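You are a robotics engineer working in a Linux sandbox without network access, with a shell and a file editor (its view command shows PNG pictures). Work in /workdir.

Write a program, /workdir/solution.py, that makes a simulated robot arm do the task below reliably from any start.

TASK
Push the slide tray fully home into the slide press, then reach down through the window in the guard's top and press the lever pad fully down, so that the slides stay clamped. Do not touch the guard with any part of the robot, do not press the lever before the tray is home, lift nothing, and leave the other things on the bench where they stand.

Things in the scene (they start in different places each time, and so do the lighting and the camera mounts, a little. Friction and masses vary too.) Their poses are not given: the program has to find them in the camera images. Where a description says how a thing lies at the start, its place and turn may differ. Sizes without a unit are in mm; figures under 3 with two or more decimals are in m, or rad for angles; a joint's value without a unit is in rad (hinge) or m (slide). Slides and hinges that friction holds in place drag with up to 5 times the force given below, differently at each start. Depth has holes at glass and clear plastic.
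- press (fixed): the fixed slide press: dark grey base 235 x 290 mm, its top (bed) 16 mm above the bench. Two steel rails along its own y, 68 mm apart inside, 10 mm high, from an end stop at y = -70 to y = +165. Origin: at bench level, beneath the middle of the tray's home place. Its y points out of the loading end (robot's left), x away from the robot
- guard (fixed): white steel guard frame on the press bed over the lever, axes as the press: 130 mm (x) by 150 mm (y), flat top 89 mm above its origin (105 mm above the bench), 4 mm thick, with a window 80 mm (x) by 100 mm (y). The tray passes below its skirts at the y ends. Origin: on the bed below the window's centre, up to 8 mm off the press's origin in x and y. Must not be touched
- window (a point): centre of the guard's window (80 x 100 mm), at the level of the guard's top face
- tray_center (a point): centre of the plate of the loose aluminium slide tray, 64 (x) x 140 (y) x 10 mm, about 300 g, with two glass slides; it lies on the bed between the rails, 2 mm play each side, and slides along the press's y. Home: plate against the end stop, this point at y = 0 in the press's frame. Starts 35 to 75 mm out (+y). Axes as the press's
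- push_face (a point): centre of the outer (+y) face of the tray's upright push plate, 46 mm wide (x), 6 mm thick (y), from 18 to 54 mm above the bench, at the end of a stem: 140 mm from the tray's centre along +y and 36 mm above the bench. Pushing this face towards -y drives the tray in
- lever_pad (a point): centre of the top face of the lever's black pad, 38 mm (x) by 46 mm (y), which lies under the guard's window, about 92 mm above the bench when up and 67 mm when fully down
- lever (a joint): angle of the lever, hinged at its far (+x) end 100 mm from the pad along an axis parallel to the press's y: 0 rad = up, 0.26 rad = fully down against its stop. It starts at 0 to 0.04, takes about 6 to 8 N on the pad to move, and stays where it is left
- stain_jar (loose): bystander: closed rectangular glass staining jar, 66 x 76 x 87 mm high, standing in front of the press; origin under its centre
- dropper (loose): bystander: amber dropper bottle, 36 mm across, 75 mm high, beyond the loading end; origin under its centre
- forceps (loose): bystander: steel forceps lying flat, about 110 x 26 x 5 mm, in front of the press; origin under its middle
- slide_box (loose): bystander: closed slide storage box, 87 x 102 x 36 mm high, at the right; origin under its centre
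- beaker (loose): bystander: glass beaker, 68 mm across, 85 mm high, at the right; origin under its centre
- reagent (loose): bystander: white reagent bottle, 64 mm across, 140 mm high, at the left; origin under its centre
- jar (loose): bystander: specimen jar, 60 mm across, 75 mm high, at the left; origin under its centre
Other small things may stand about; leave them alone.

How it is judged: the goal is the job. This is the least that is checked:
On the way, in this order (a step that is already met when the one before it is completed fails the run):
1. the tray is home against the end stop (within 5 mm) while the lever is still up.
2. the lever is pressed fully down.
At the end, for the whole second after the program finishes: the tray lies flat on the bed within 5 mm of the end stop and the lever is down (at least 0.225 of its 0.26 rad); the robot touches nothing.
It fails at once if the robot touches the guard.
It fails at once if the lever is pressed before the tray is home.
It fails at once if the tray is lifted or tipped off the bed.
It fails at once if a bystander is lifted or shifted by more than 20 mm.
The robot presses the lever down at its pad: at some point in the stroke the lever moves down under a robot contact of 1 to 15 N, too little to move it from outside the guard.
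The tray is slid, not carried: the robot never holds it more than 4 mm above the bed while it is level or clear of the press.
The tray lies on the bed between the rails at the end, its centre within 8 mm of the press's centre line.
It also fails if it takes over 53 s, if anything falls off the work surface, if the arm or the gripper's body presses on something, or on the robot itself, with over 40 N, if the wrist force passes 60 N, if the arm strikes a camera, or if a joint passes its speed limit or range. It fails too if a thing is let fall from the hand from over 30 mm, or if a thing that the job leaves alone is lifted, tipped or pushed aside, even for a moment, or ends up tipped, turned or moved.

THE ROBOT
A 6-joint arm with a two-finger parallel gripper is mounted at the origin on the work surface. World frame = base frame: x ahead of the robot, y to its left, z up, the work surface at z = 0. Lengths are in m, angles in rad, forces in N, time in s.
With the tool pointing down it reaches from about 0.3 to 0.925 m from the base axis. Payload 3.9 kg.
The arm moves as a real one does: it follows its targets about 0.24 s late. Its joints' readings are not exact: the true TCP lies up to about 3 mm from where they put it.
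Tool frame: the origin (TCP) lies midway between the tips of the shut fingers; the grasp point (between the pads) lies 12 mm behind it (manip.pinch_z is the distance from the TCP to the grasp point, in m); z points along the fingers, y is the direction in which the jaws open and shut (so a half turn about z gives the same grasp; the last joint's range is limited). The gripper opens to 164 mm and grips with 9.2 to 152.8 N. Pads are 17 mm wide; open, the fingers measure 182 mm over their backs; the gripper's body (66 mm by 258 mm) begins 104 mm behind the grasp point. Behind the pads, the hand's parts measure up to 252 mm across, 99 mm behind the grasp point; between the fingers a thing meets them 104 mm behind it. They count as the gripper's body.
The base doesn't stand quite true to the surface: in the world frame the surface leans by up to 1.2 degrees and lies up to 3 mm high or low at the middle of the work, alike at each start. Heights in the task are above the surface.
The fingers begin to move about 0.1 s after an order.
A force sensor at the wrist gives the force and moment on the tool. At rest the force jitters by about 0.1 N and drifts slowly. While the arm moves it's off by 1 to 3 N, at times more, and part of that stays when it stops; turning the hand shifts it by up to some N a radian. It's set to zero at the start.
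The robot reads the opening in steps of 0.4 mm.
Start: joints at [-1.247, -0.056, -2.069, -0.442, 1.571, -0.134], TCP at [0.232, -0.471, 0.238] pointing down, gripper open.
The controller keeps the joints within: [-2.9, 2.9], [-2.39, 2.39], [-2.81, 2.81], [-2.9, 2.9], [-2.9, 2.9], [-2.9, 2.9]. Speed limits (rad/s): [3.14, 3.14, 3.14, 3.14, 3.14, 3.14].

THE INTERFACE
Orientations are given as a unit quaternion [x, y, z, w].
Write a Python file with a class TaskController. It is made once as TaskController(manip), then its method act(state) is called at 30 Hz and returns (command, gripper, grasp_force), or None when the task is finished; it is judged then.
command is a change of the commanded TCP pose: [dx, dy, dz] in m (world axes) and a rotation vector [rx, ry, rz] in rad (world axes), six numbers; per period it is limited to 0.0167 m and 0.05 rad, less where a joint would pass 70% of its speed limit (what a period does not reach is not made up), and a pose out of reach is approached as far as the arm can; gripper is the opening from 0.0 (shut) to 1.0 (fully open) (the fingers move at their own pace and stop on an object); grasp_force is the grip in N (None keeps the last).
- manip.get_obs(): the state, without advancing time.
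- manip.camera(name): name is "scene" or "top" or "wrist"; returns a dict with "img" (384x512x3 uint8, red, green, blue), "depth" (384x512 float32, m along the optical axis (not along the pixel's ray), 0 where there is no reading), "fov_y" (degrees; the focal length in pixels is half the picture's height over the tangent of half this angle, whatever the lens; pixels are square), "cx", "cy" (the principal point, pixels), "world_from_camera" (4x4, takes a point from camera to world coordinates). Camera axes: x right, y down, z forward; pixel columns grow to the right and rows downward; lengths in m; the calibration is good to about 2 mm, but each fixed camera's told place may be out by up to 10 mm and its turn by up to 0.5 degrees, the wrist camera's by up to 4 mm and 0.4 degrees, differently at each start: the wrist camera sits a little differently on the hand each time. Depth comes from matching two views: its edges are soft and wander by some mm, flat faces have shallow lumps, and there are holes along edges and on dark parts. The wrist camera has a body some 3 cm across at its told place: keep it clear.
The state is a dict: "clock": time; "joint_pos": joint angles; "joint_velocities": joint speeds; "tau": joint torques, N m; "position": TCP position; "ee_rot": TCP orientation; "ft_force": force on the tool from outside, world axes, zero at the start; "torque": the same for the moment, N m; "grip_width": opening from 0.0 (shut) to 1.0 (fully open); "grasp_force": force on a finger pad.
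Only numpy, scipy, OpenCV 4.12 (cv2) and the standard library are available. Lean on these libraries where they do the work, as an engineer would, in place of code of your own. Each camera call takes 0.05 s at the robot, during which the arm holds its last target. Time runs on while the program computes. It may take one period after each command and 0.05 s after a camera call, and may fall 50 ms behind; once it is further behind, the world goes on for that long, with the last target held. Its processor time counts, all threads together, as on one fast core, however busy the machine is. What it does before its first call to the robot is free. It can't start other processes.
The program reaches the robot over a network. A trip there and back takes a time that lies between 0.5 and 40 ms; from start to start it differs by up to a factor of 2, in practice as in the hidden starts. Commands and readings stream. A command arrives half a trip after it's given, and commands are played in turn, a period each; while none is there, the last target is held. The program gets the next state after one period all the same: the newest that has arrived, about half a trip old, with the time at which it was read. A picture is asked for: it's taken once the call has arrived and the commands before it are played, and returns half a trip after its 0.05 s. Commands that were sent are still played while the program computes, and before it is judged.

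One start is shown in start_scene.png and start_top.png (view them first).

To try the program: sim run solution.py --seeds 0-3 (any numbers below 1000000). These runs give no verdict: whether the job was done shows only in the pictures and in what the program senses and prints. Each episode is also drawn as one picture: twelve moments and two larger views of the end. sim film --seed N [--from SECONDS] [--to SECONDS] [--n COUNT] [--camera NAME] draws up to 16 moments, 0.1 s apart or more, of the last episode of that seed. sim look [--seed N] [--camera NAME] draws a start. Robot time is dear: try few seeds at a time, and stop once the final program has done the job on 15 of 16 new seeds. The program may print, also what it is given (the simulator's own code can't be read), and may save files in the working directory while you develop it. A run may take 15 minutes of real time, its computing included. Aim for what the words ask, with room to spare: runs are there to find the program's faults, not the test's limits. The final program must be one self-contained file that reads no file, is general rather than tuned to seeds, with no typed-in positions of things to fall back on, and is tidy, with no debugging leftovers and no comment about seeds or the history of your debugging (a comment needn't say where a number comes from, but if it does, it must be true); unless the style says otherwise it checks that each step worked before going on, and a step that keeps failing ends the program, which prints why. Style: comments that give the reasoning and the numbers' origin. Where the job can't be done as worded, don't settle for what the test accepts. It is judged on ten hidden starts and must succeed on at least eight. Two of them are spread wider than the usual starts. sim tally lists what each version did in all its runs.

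View /workdir/start_scene.png

View /workdir/start_top.png

```bash
cd /workdir; ls -la; sim --help; python3 -V; nproc
```

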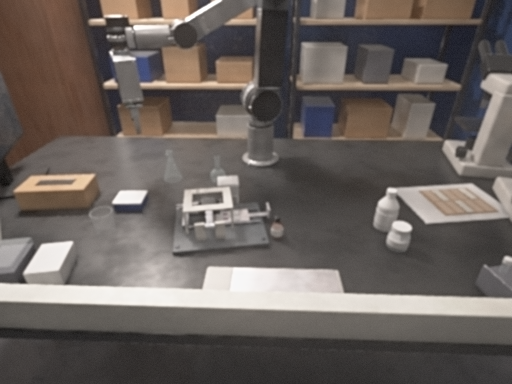

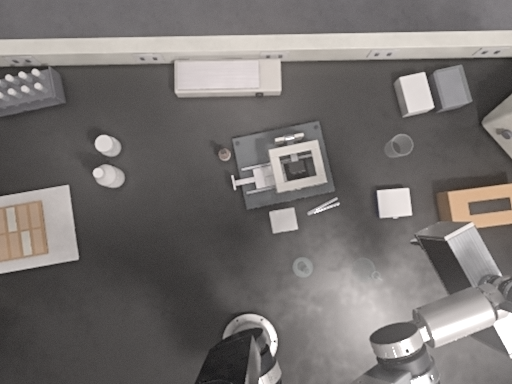

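```text
total 492
drwxr-xr-x  3 agent agent   4096 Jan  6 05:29 .
drwxr-xr-x 23 root  root    4096 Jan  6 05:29 ..
drwxr-xr-x  2 agent agent   4096 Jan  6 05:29 pics
-rw-r--r--  1 agent agent 245349 Jan  1  1970 start_scene.png
-rw-r--r--  1 agent agent 244497 Jan  1  1970 start_top.png
usage: sim [-h] {run,look,film,tally} ...

positional arguments:
  {run,look,film,tally}

options:
  -h, --help            show this help message and exit
Python 3.13.15
4
```

```bash
cd /workdir; for c in run look film tally; do sim $c --help; done; ls pics; python3 -c "
import cv2
for n,b in (('top',(200,100,360,250)),('scene',(150,150,310,270))):
    im=cv2.imread(f'start_{n}.png');c=im[b[1]:b[3],b[0]:b[2]];cv2.imwrite(f'/tmp/z_{n}.png',cv2.resize(c,None,fx=6,fy=6,interpolation=cv2.INTER_CUBIC))
"; python3 -c "import matplotlib; print(matplotlib.__version__)"
```

View /tmp/z_top.png

View /tmp/z_scene.png

```text
usage: sim run [-h] [--seeds SEEDS] [--film] program

positional arguments:
  program

options:
  -h, --help     show this help message and exit
  --seeds SEEDS
  --film
usage: sim look [-h] [--seed SEED] [--camera CAMERA]

options:
  -h, --help       show this help message and exit
  --seed SEED
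  --camera CAMERA
usage: sim film [-h] [--seed SEED] [--from START] [--to STOP] [--n N]
                [--camera CAMERA]

options:
  -h, --help       show this help message and exit
  --seed SEED
  --from START
  --to STOP
  --n N
  --camera CAMERA
usage: sim tally [-h] [program]

positional arguments:
  program

options:
  -h, --help  show this help message and exit
Traceback (most recent call last):
  File "<string>", line 1, in <module>
    import matplotlib; print(matplotlib.__version__)
    ^^^^^^^^^^^^^^^^^
ModuleNotFoundError: No module named 'matplotlib'
```

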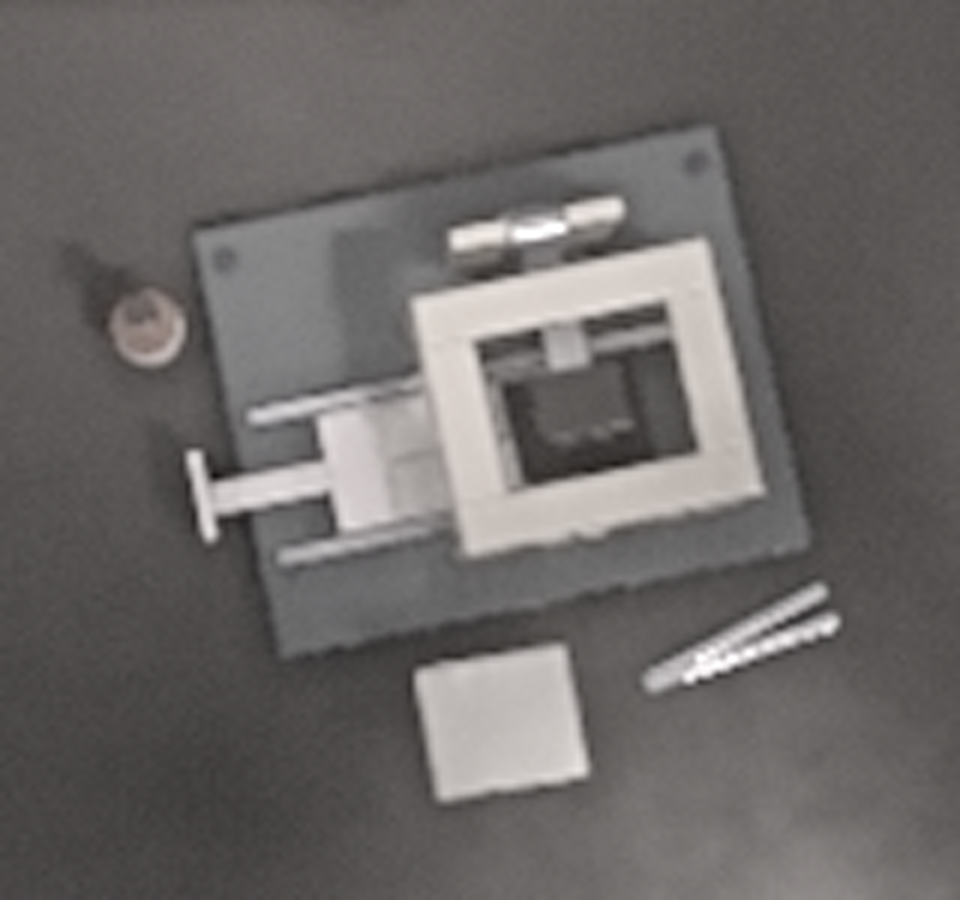

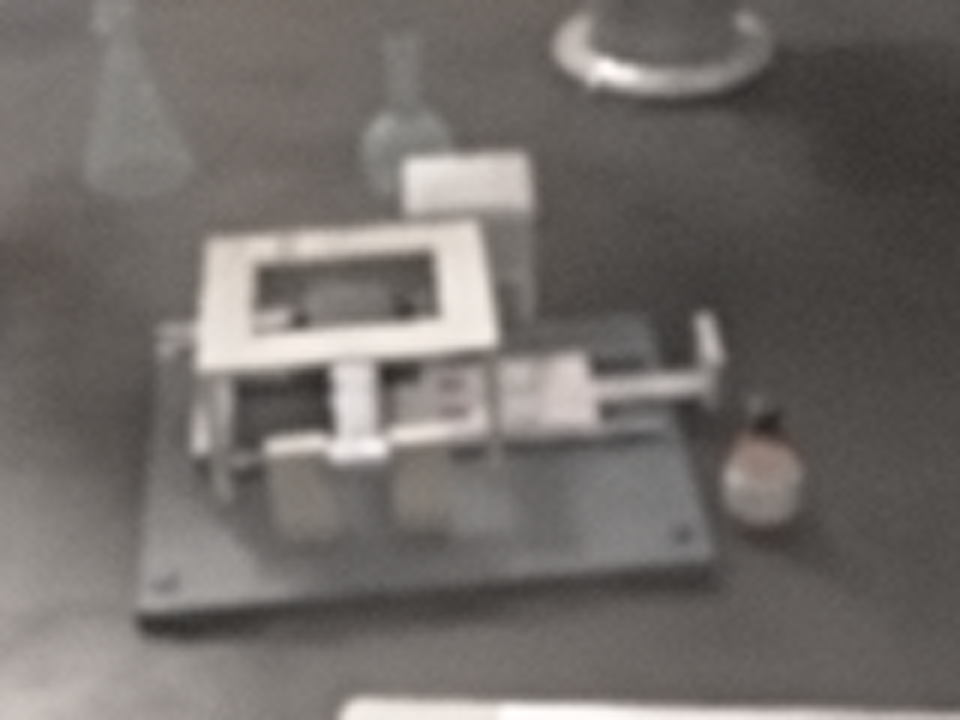

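```bash
cd /workdir; for s in 0 1 2 3 4 5; do sim look --seed $s --camera top; done; sim look --seed 0 --camera wrist; ls pics
```

```text
picture: /workdir/pics/look_1.png
picture: /workdir/pics/look_2.png
picture: /workdir/pics/look_3.png
picture: /workdir/pics/look_4.png
picture: /workdir/pics/look_5.png
picture: /workdir/pics/look_6.png
picture: /workdir/pics/look_7.png
look_1.png
look_2.png
look_3.png
look_4.png
look_5.png
look_6.png
look_7.png
```

```bash
cd /workdir; python3 -c "
import cv2,numpy as np
ims=[cv2.imread(f'pics/look_{i}.png') for i in range(1,8)]
print([i.shape for i in ims])
ims=[cv2.resize(i,(512,384)) for i in ims]
ims+= [ims[0]*0]*2
cv2.imwrite('/tmp/m.png',np.vstack([np.hstack(ims[i:i+3]) for i in (0,3,6)]))"
```

View /tmp/m.png

```text
[(384, 512, 3), (384, 512, 3), (384, 512, 3), (384, 512, 3), (384, 512, 3), (384, 512, 3), (384, 512, 3)]
```

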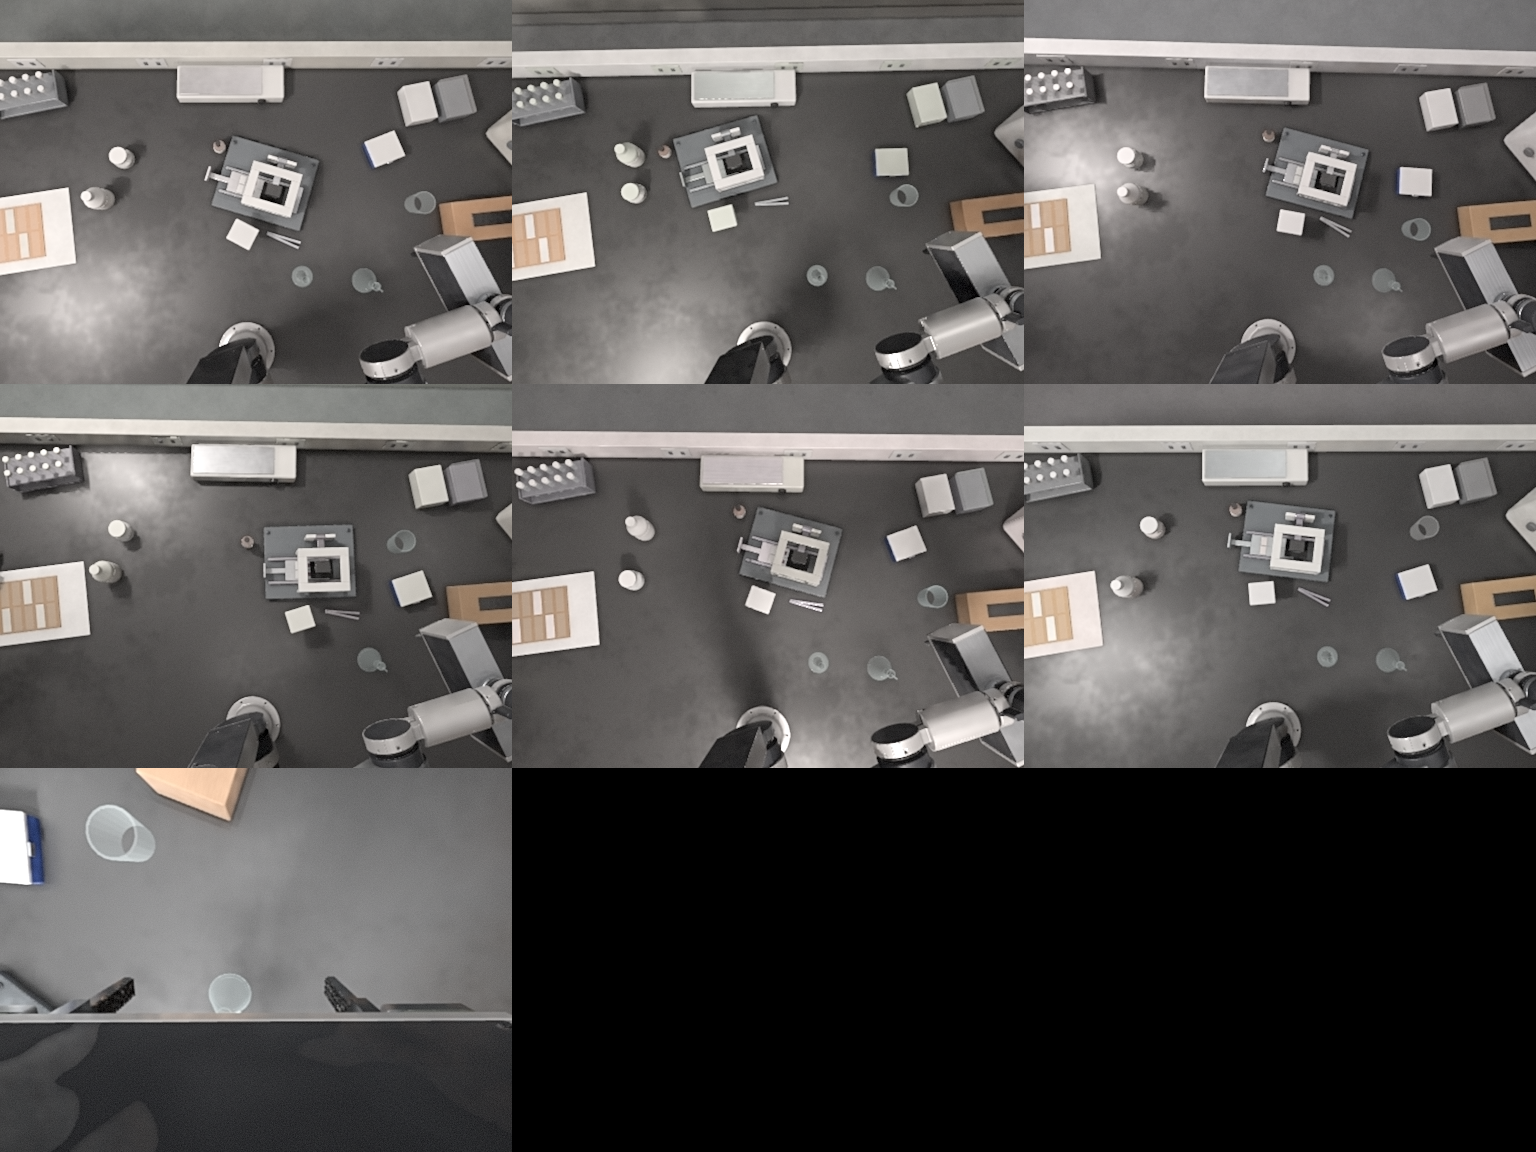

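```bash
cd /workdir; mkdir -p dev; cat > dev/probe0.py <<'E'
import numpy as np, pickle
from scipy.spatial.transform import Rotation as R
class TaskController:
    def __init__(s,m):
        s.m=m; s.g=s.run()
        s.st=None
    def act(s,st):
        s.st=st
        return next(s.g,None)
    def run(s):
        d={'st0':s.st}
        print(s.st, s.m.pinch_z, [a for a in dir(s.m) if not a.startswith('_')])
        for n in ('top','scene','wrist'): d[n]=s.m.camera(n); print(n,{k:v for k,v in d[n].items() if k not in('img','depth')})
        for i in range(60):
            yield np.zeros(6),0.0,40
            if i%5==0: print(s.st['clock'],s.st['grip_width'],s.st['grasp_force'])
        for n in ('top','scene','wrist'): d[n+'2']=s.m.camera(n)
        d['st2']=s.st
        pickle.dump(d,open('/workdir/dev/p0.pkl','wb'))
E
sim run dev/probe0.py --seeds 0
```

```text
seed 0: ran (3.62 s)
  peaks (forces smoothed over 0.04 s; joint_speed as a share of its limit): {'wrist_N': 0.03, 'joint_speed': 0.0}
  printed:
    {'clock': 0.0, 'joint_pos': array([-1.24722736, -0.05623695, -2.06949661, -0.44136618,  1.5707964 ,
           -0.13427152]), 'joint_velocities': array([ 4.94321701e-04, -1.09359394e-03, -1.26401013e-03, -1.38598363e-05,
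           -1.21618288e-03,  1.16237253e-04]), 'tau': array([-2.64417845e-03, -3.03301749e+01,  2.97896878e+01, -7.86450626e+00,
            2.21583184e-02,  5.71794492e-03]), 'position': array([ 0.23188482, -0.47057847,  0.23804537]), 'ee_rot': array([ 8.49120604e-01, -5.28198731e-01, -4.22799741e-04, -3.49534516e-04]), 'ft_force': array([0., 0., 0.]), 'torque': array([-5.19305724e-05, -7.30679744e-04,  4.41995776e-04]), 'grasp_force': 0.0, 'grip_width': 0.9994879921979763} 0.0115 ['MotionError', 'camera', 'get_obs', 'pinch_z']
    top {'fov_y': 53.34934121236331, 'cx': 256.9729051401953, 'cy': 185.9002217826829, 'world_from_camera': array([[-0.01024172, -0.99536331,  0.09563989,  0.39539103],
           [-0.99986516,  0.01142168,  0.0117983 , -0.04763134],
           [-0.01283596, -0.09550616, -0.99534608,  1.22264868],
           [ 0.        ,  0.        ,  0.        ,  1.        ]])}
    scene {'fov_y': 61.75675295555321, 'cx': 254.01469197132872, 'cy': 194.09634220042165, 'world_from_camera': array([[-0.07674879,  0.52934802, -0.84492621,  1.40470206],
           [ 0.9967413 ,  0.06183622, -0.05179837,  0.03792838],
           [ 0.02482768, -0.84614831, -0.53236889,  0.66145875],
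           [ 0.        ,  0.        ,  0.        ,  1.        ]])}
    wrist {'fov_y': 68.53148491544597, 'cx': 256.82669262064445, 'cy': 185.42824060272883, 'world_from_camera': array([[-0.8973691 , -0.42935151, -0.10191165,  0.24559839],
           [-0.44127891,  0.87243912,  0.21005451, -0.55540011],
           [-0.00127551,  0.23346789, -0.97236368,  0.47145483],
           [ 0.        ,  0.        ,  0.        ,  1.        ]])}
    0.1917 0.9994879921979763 0.0
    0.3583 0.9436913324393514 0.0
    0.525 0.7981348287211996 0.0
    0.6917 0.64530049981714 0.0
    0.8583 0.4948921126417164 0.0
    1.025 0.34205778373765694 0.0
    1.1917 0.19164939656223334 0.0
    1.3583 0.041241009386809704 0.0
    1.525 0.002425941728635865 0.0
    1.6917 0.002425941728635865 0.0
    1.8583 0.002425941728635865 0.0
    2.025 0.002425941728635865 0.0
seed 0 drawn, picture: /workdir/pics/film_1_0.png
1 run
```

```bash
cd /workdir; cat > dev/v0.py <<'E'
import pickle,cv2,numpy as np
from scipy.spatial.transform import Rotation as R
d=pickle.load(open('dev/p0.pkl','rb'))
def dv(c,lo,hi,mode='z'):
    D=c['depth'];f=192/np.tan(np.radians(c['fov_y'])/2)
    v,u=np.mgrid[:384,:512]
    P=np.dstack([(u-c['cx'])/f*D,(v-c['cy'])/f*D,D])@c['world_from_camera'][:3,:3].T+c['world_from_camera'][:3,3]
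    im=cv2.applyColorMap((np.clip((P[...,2]-lo)/(hi-lo),0,1)*255).astype('u1'),cv2.COLORMAP_TURBO);im[D==0]=0
    return im,P
rows=[]
for n,hi in(('top',.13),('scene2',.13),('wrist2',.4)):
    rows.append(np.hstack([d[n]['img'][...,::-1],dv(d[n],-.02,hi)[0]]))
cv2.imwrite('/tmp/m.png',np.vstack(rows))
st=d['st2'];Rt=R.from_quat(st['ee_rot']).as_matrix();print(Rt)
T=d['wrist2']['world_from_camera'];print(Rt.T@T[:3,:3],Rt.T@(T[:3,3]-st['position']))
im=dv(d['top'],-.02,.13)[0][110:260,190:350]
cv2.imwrite('/tmp/m2.png',np.hstack([cv2.resize(x,None,fx=5,fy=5,interpolation=0) for x in (im,d['top']['img'][110:260,190:350,::-1])]))
E
python3 dev/v0.py
```

View /tmp/m.png

View /tmp/m2.png

View /workdir/pics/film_1_0.png

```text
[[ 4.41910868e-01 -8.97058920e-01 -2.80658426e-04]
 [-8.97058410e-01 -4.41910921e-01  9.72729208e-04]
 [-9.96621436e-04 -1.78092607e-04 -9.99999488e-01]]
[[-7.03319247e-04 -9.72604352e-01 -2.32465652e-01]
 [ 9.99999155e-01 -4.29835551e-04 -1.22710053e-03]
 [ 1.09356131e-03 -2.32466319e-01  9.72603832e-01]] [ 0.0819228   0.02516029 -0.23348879]
```

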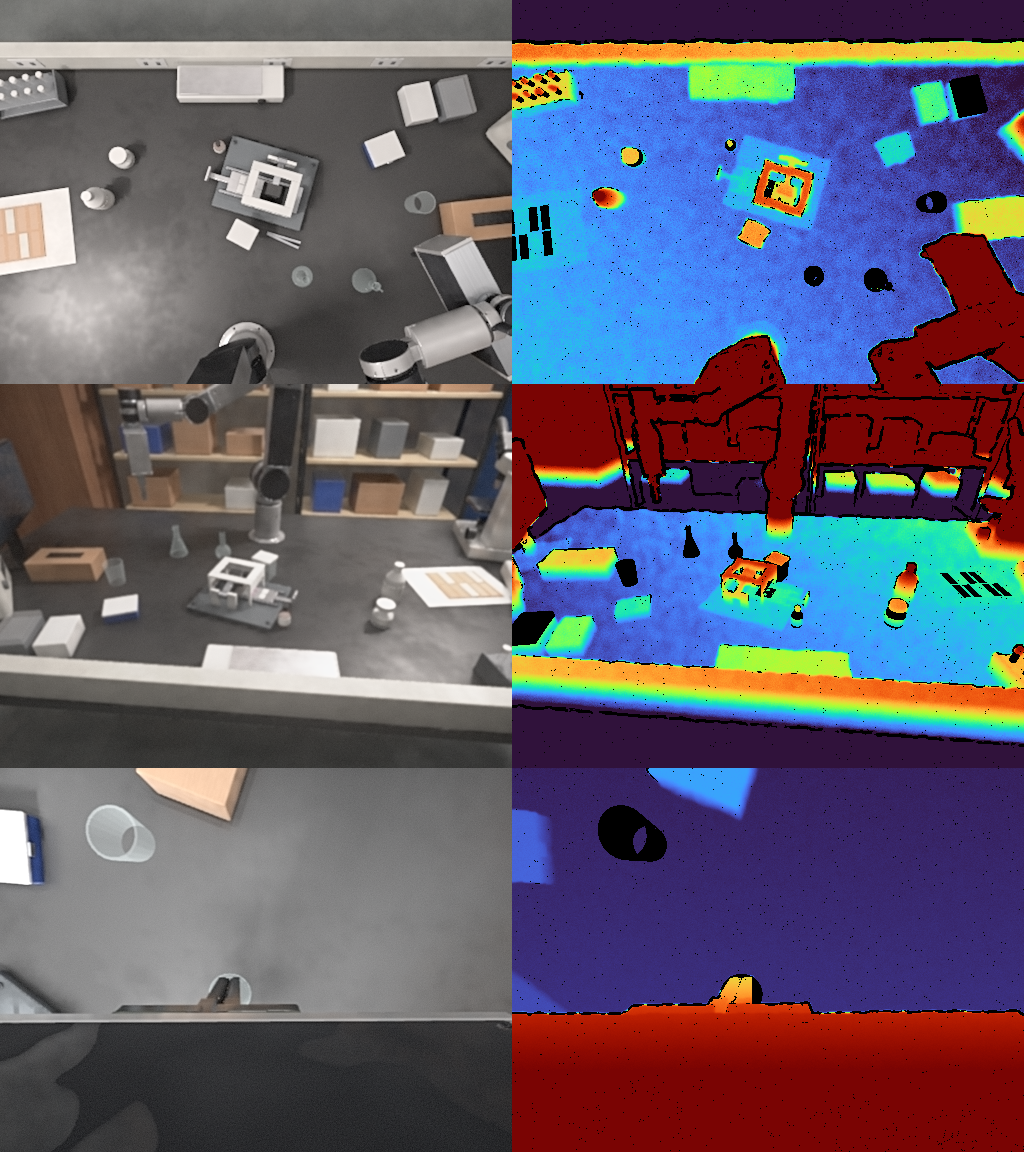

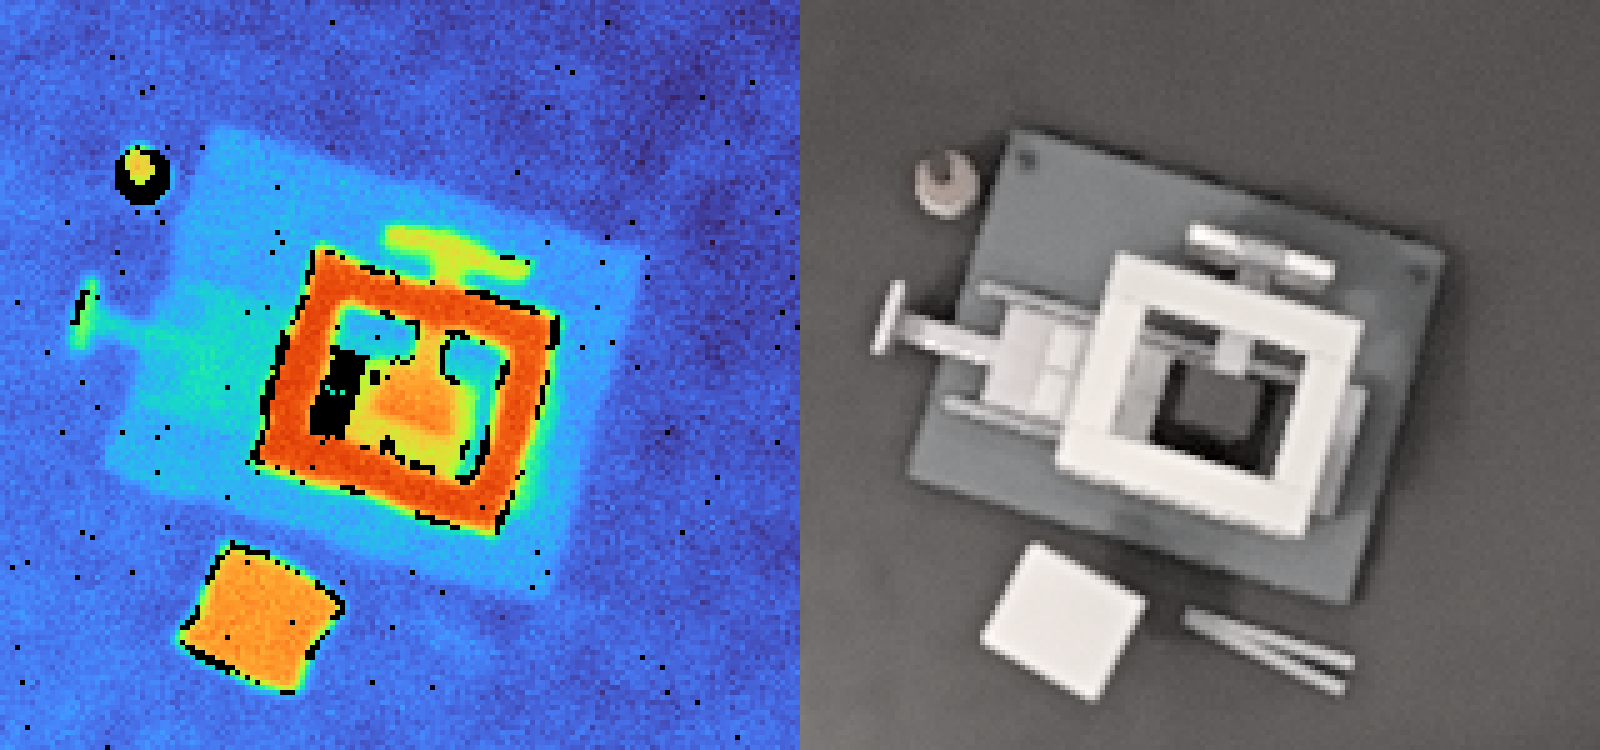

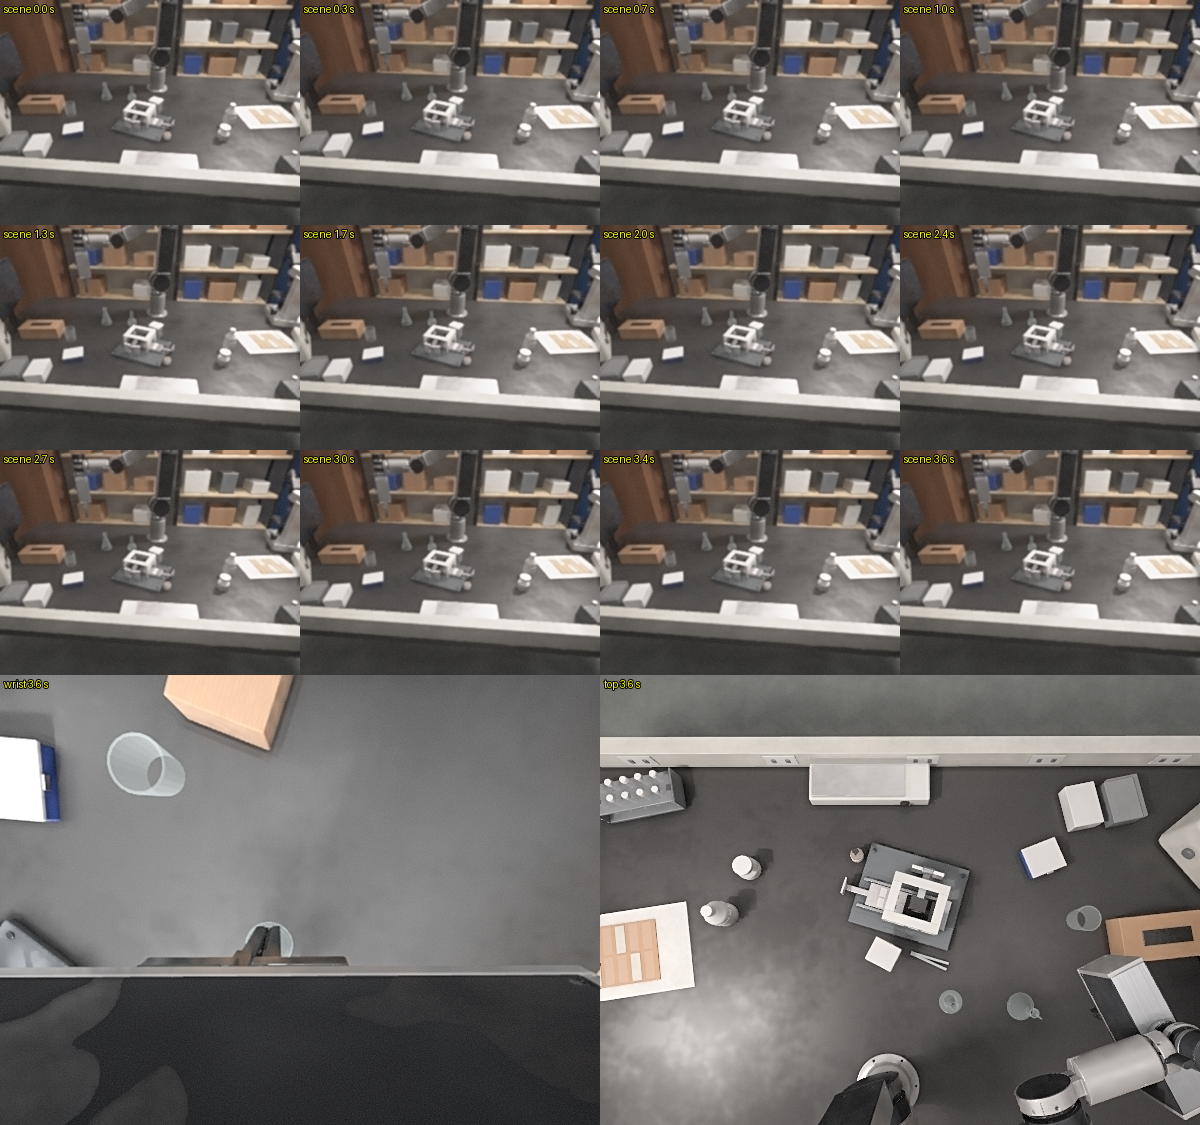

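```bash
cd /workdir; cat > dev/probe1.py <<'E'
import numpy as np, pickle, cv2, os, time
from scipy.spatial.transform import Rotation as R
def cloud(c):
    D=c['depth'];f=192/np.tan(np.radians(c['fov_y'])/2)
    v,u=np.mgrid[:384,:512]
    P=np.dstack([(u-c['cx'])/f*D,(v-c['cy'])/f*D,D])@c['world_from_camera'][:3,:3].T+c['world_from_camera'][:3,3]
    return P,D>0
def coarse(c):
    P,ok=cloud(c)
    w=ok&(P[...,0]>.25)&(P[...,0]<.8)&(abs(P[...,1])<.5)
    Q=P[w&(abs(P[...,2])<.035)][::7];A=np.c_[Q[:,:2],np.ones(len(Q))];k=np.ones(len(Q),bool)
    for t in(.012,.008,.005,.005):
        pl=np.linalg.lstsq(A[k],Q[k,2],rcond=None)[0];k=abs(A@pl-Q[:,2])<t
    h=P[...,2]-P[...,:2]@pl[:2]-pl[2]
    m=(w&(abs(h-.105)<.012)&(c['img'].mean(2)>130)).astype('u1')
    n,lab=cv2.connectedComponents(m);best=None
    for i in range(1,n):
        p=P[lab==i][:,:2]
        if len(p)<200: continue
        (cx,cy),(a,b),an=cv2.minAreaRect(p.astype('f4'))
        if a>b:a,b,an=b,a,an+90
        e=abs(a-.13)+abs(b-.15)
        if best is None or e<best[0]:best=(e,cx,cy,np.radians((an+90)%180-90))
    print(pl,best)
    return best[1:]
def down(yaw): return R.from_euler('z',yaw)*R.from_euler('x',np.pi)
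class TaskController:
    def __init__(s,m):
        s.m=m; s.g=s.run()
    def act(s,st):
        s.st=st
        return next(s.g,None)
    def move(s,p,r,v=.3):
        p=np.array(p);dp=p-s.p;dr=(r*s.r.inv()).as_rotvec()
        n=int(30*max(1.57*np.linalg.norm(dp)/v,1.57*np.linalg.norm(dr)/1.0,.4))
        u=(1-np.cos(np.linspace(0,np.pi,n+1)))/2
        for k in np.diff(u):
            yield np.r_[dp*k,dr*k],0.,40
        s.p,s.r=p,r
        for i in range(20):
            yield np.zeros(6),0.,40
            if i%4==3:print('  ',i,np.round((s.st['position']-p)*1e3,1),s.st['ft_force'].round(1),np.degrees((R.from_quat(s.st['ee_rot'])*r.inv()).magnitude()).round(2))
        print(s.st['clock'],s.st['joint_pos'].round(2))
    def run(s):
        d={}
        s.p=s.st['position'].copy();s.r=R.from_quat(s.st['ee_rot'])
        d['top']=s.m.camera('top');x,y,a=coarse(d['top']);d['coarse']=(x,y,a)
        F=lambda u,v,z:[x+u*np.cos(a)-v*np.sin(a),y+u*np.sin(a)+v*np.cos(a),z]
        for nm,p,yaw in(('a',F(-.03,.06,.22),a),('b',F(-.04,0,.16),a),('c',F(0,.06,.17),a-np.pi/2),('d',F(0,.22,.16),a-np.pi/2)):
            yield from s.move(p,down(yaw))
            d[nm]=s.m.camera('wrist');d[nm+'_st']=s.st;d[nm+'_scene']=s.m.camera('scene')
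        pickle.dump(d,open('/workdir/dev/p1_%d.pkl'%int(x*1000),'wb'))
E
sim run dev/probe1.py --seeds 0-1; ls dev
```

```text
seed 0: ran (10.87 s)
  peaks (forces smoothed over 0.04 s; joint_speed as a share of its limit): {'wrist_N': 2.65, 'joint_speed': 0.34}
  printed:
    [-0.01245609  0.01600239  0.00522248] (0.0010356944799423118, 0.49883079528808594, -0.0761425644159317, np.float64(-0.30800656429256923))
       3 [-2.2 -4.   0.4] [ 0.   0.5 -0.3] 0.35
       7 [-0.7 -1.5  0.4] [-0.5 -0.1 -0.1] 0.13
       11 [-0.2 -0.7  0.4] [-0.7 -0.3 -0.5] 0.07
       15 [ 0.  -0.6  0.4] [-0.8 -0.4 -0.2] 0.06
       19 [ 0.1 -0.5  0.5] [-0.9 -0.2 -0.2] 0.06
    3.45 [-0.17 -0.13 -2.19 -0.49  1.57  0.14]
       3 [ 6.5 10.1 12. ] [-1.4 -2.6 -1.9] 0.07
       7 [2.5 3.1 4.5] [-0.7 -1.3 -0.3] 0.09
       11 [1.1 0.7 2. ] [-1.4 -0.1 -0.6] 0.1
       15 [ 0.6 -0.1  1.1] [-0.8  0.1 -0. ] 0.11
       19 [ 0.3 -0.4  0.7] [-1.  -0.2 -0. ] 0.09
    4.6583 [-0.29 -0.08 -2.35 -0.7   1.57  0.02]
       3 [-0.6 -0.9  0.1] [ 0.6 -0.7 -0.4] 0.91
       7 [-0.1 -0.5  0.3] [ 0.6 -0.5 -0.3] 0.3
       11 [ 0.1 -0.4  0.4] [ 0.8 -0.3 -0.3] 0.1
       15 [ 0.1 -0.4  0.4] [ 0.9 -0.  -0.2] 0.06
       19 [ 0.1 -0.4  0.5] [ 0.9 -0.2 -0.3] 0.06
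    7.8667 [-0.17  0.03 -2.21 -0.67  1.57  1.71]
       3 [ -3.2 -11.9   1.2] [-0.2  0.5 -0.4] 0.1
       7 [-0.9 -4.2  0.7] [ 0.5 -0.3  0.1] 0.09
       11 [-0.1 -1.8  0.6] [ 0.2 -0.6 -0.2] 0.08
       15 [ 0.2 -1.   0.6] [ 0.8 -0.2  0.1] 0.08
       19 [ 0.2 -0.7  0.5] [ 0.7 -0.4 -0. ] 0.07
    9.475 [ 0.11  0.18 -2.07 -0.68  1.57  1.99]
seed 1: ran (11.67 s)
  peaks (forces smoothed over 0.04 s; joint_speed as a share of its limit): {'wrist_N': 2.66, 'joint_speed': 0.34}
  printed:
    [-0.01154821  0.02228807 -0.00208802] (0.00361031711101531, 0.5734036564826965, 0.09142540395259857, np.float64(0.2796790191201008))
       3 [-1.4 -3.4  0.5] [ 0.5  1.5 -0.2] 0.39
       7 [-0.4 -1.4  0.5] [ 0.4  1.6 -0.4] 0.14
       11 [-0.  -0.8  0.5] [0.1 1.3 0.1] 0.08
       15 [ 0.1 -0.5  0.5] [0.2 1.2 0. ] 0.07
       19 [ 0.2 -0.4  0.5] [ 0.1  1.1 -0.2] 0.07
    4.25 [ 0.13  0.02 -2.06 -0.5   1.57 -0.15]
       3 [-0.3 11.8 12. ] [ 0.1 -0.2 -2.3] 0.07
       7 [0.2 3.8 4.4] [-0.4  0.6 -0.5] 0.07
       11 [0.4 1.  2. ] [0.4 0.9 0.5] 0.1
       15 [0.3 0.2 1.2] [0.1 1.3 0.3] 0.1
       19 [ 0.3 -0.2  0.8] [0.3 1.1 0.2] 0.09
    5.4583 [ 0.02  0.1  -2.17 -0.7   1.57 -0.26]
       3 [-0.4 -1.2  0. ] [0.4 0.2 0.1] 0.91
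       7 [-0.1 -0.7  0.3] [-0.2  0.1 -0. ] 0.3
       11 [ 0.  -0.5  0.4] [-0.1 -0.1  0.2] 0.1
       15 [ 0.1 -0.4  0.4] [-0.2  0.1 -0. ] 0.06
       19 [ 0.1 -0.4  0.5] [-0.3  0.   0. ] 0.06
    8.6583 [ 0.14  0.16 -2.06 -0.65  1.57  1.43]
       3 [  3.2 -11.7   0.8] [-0.   1.4  0.3] 0.14
       7 [ 1.1 -4.2  0.5] [ 0.2  0.5 -0. ] 0.11
       11 [ 0.5 -1.8  0.5] [ 0.1  0.2 -0.3] 0.09
       15 [ 0.4 -1.1  0.5] [ 0.1 -0.1  0.2] 0.09
       19 [ 0.2 -0.8  0.5] [ 0.4 -0.2 -0. ] 0.08
    10.2667 [ 0.41  0.21 -2.03 -0.67  1.57  1.71]
seed 0 drawn, picture: /workdir/pics/film_3_0.png
seed 1 drawn, picture: /workdir/pics/film_3_1.png
2 run
p0.pkl
p1_498.pkl
p1_573.pkl
probe0.py
probe1.py
v0.py
```

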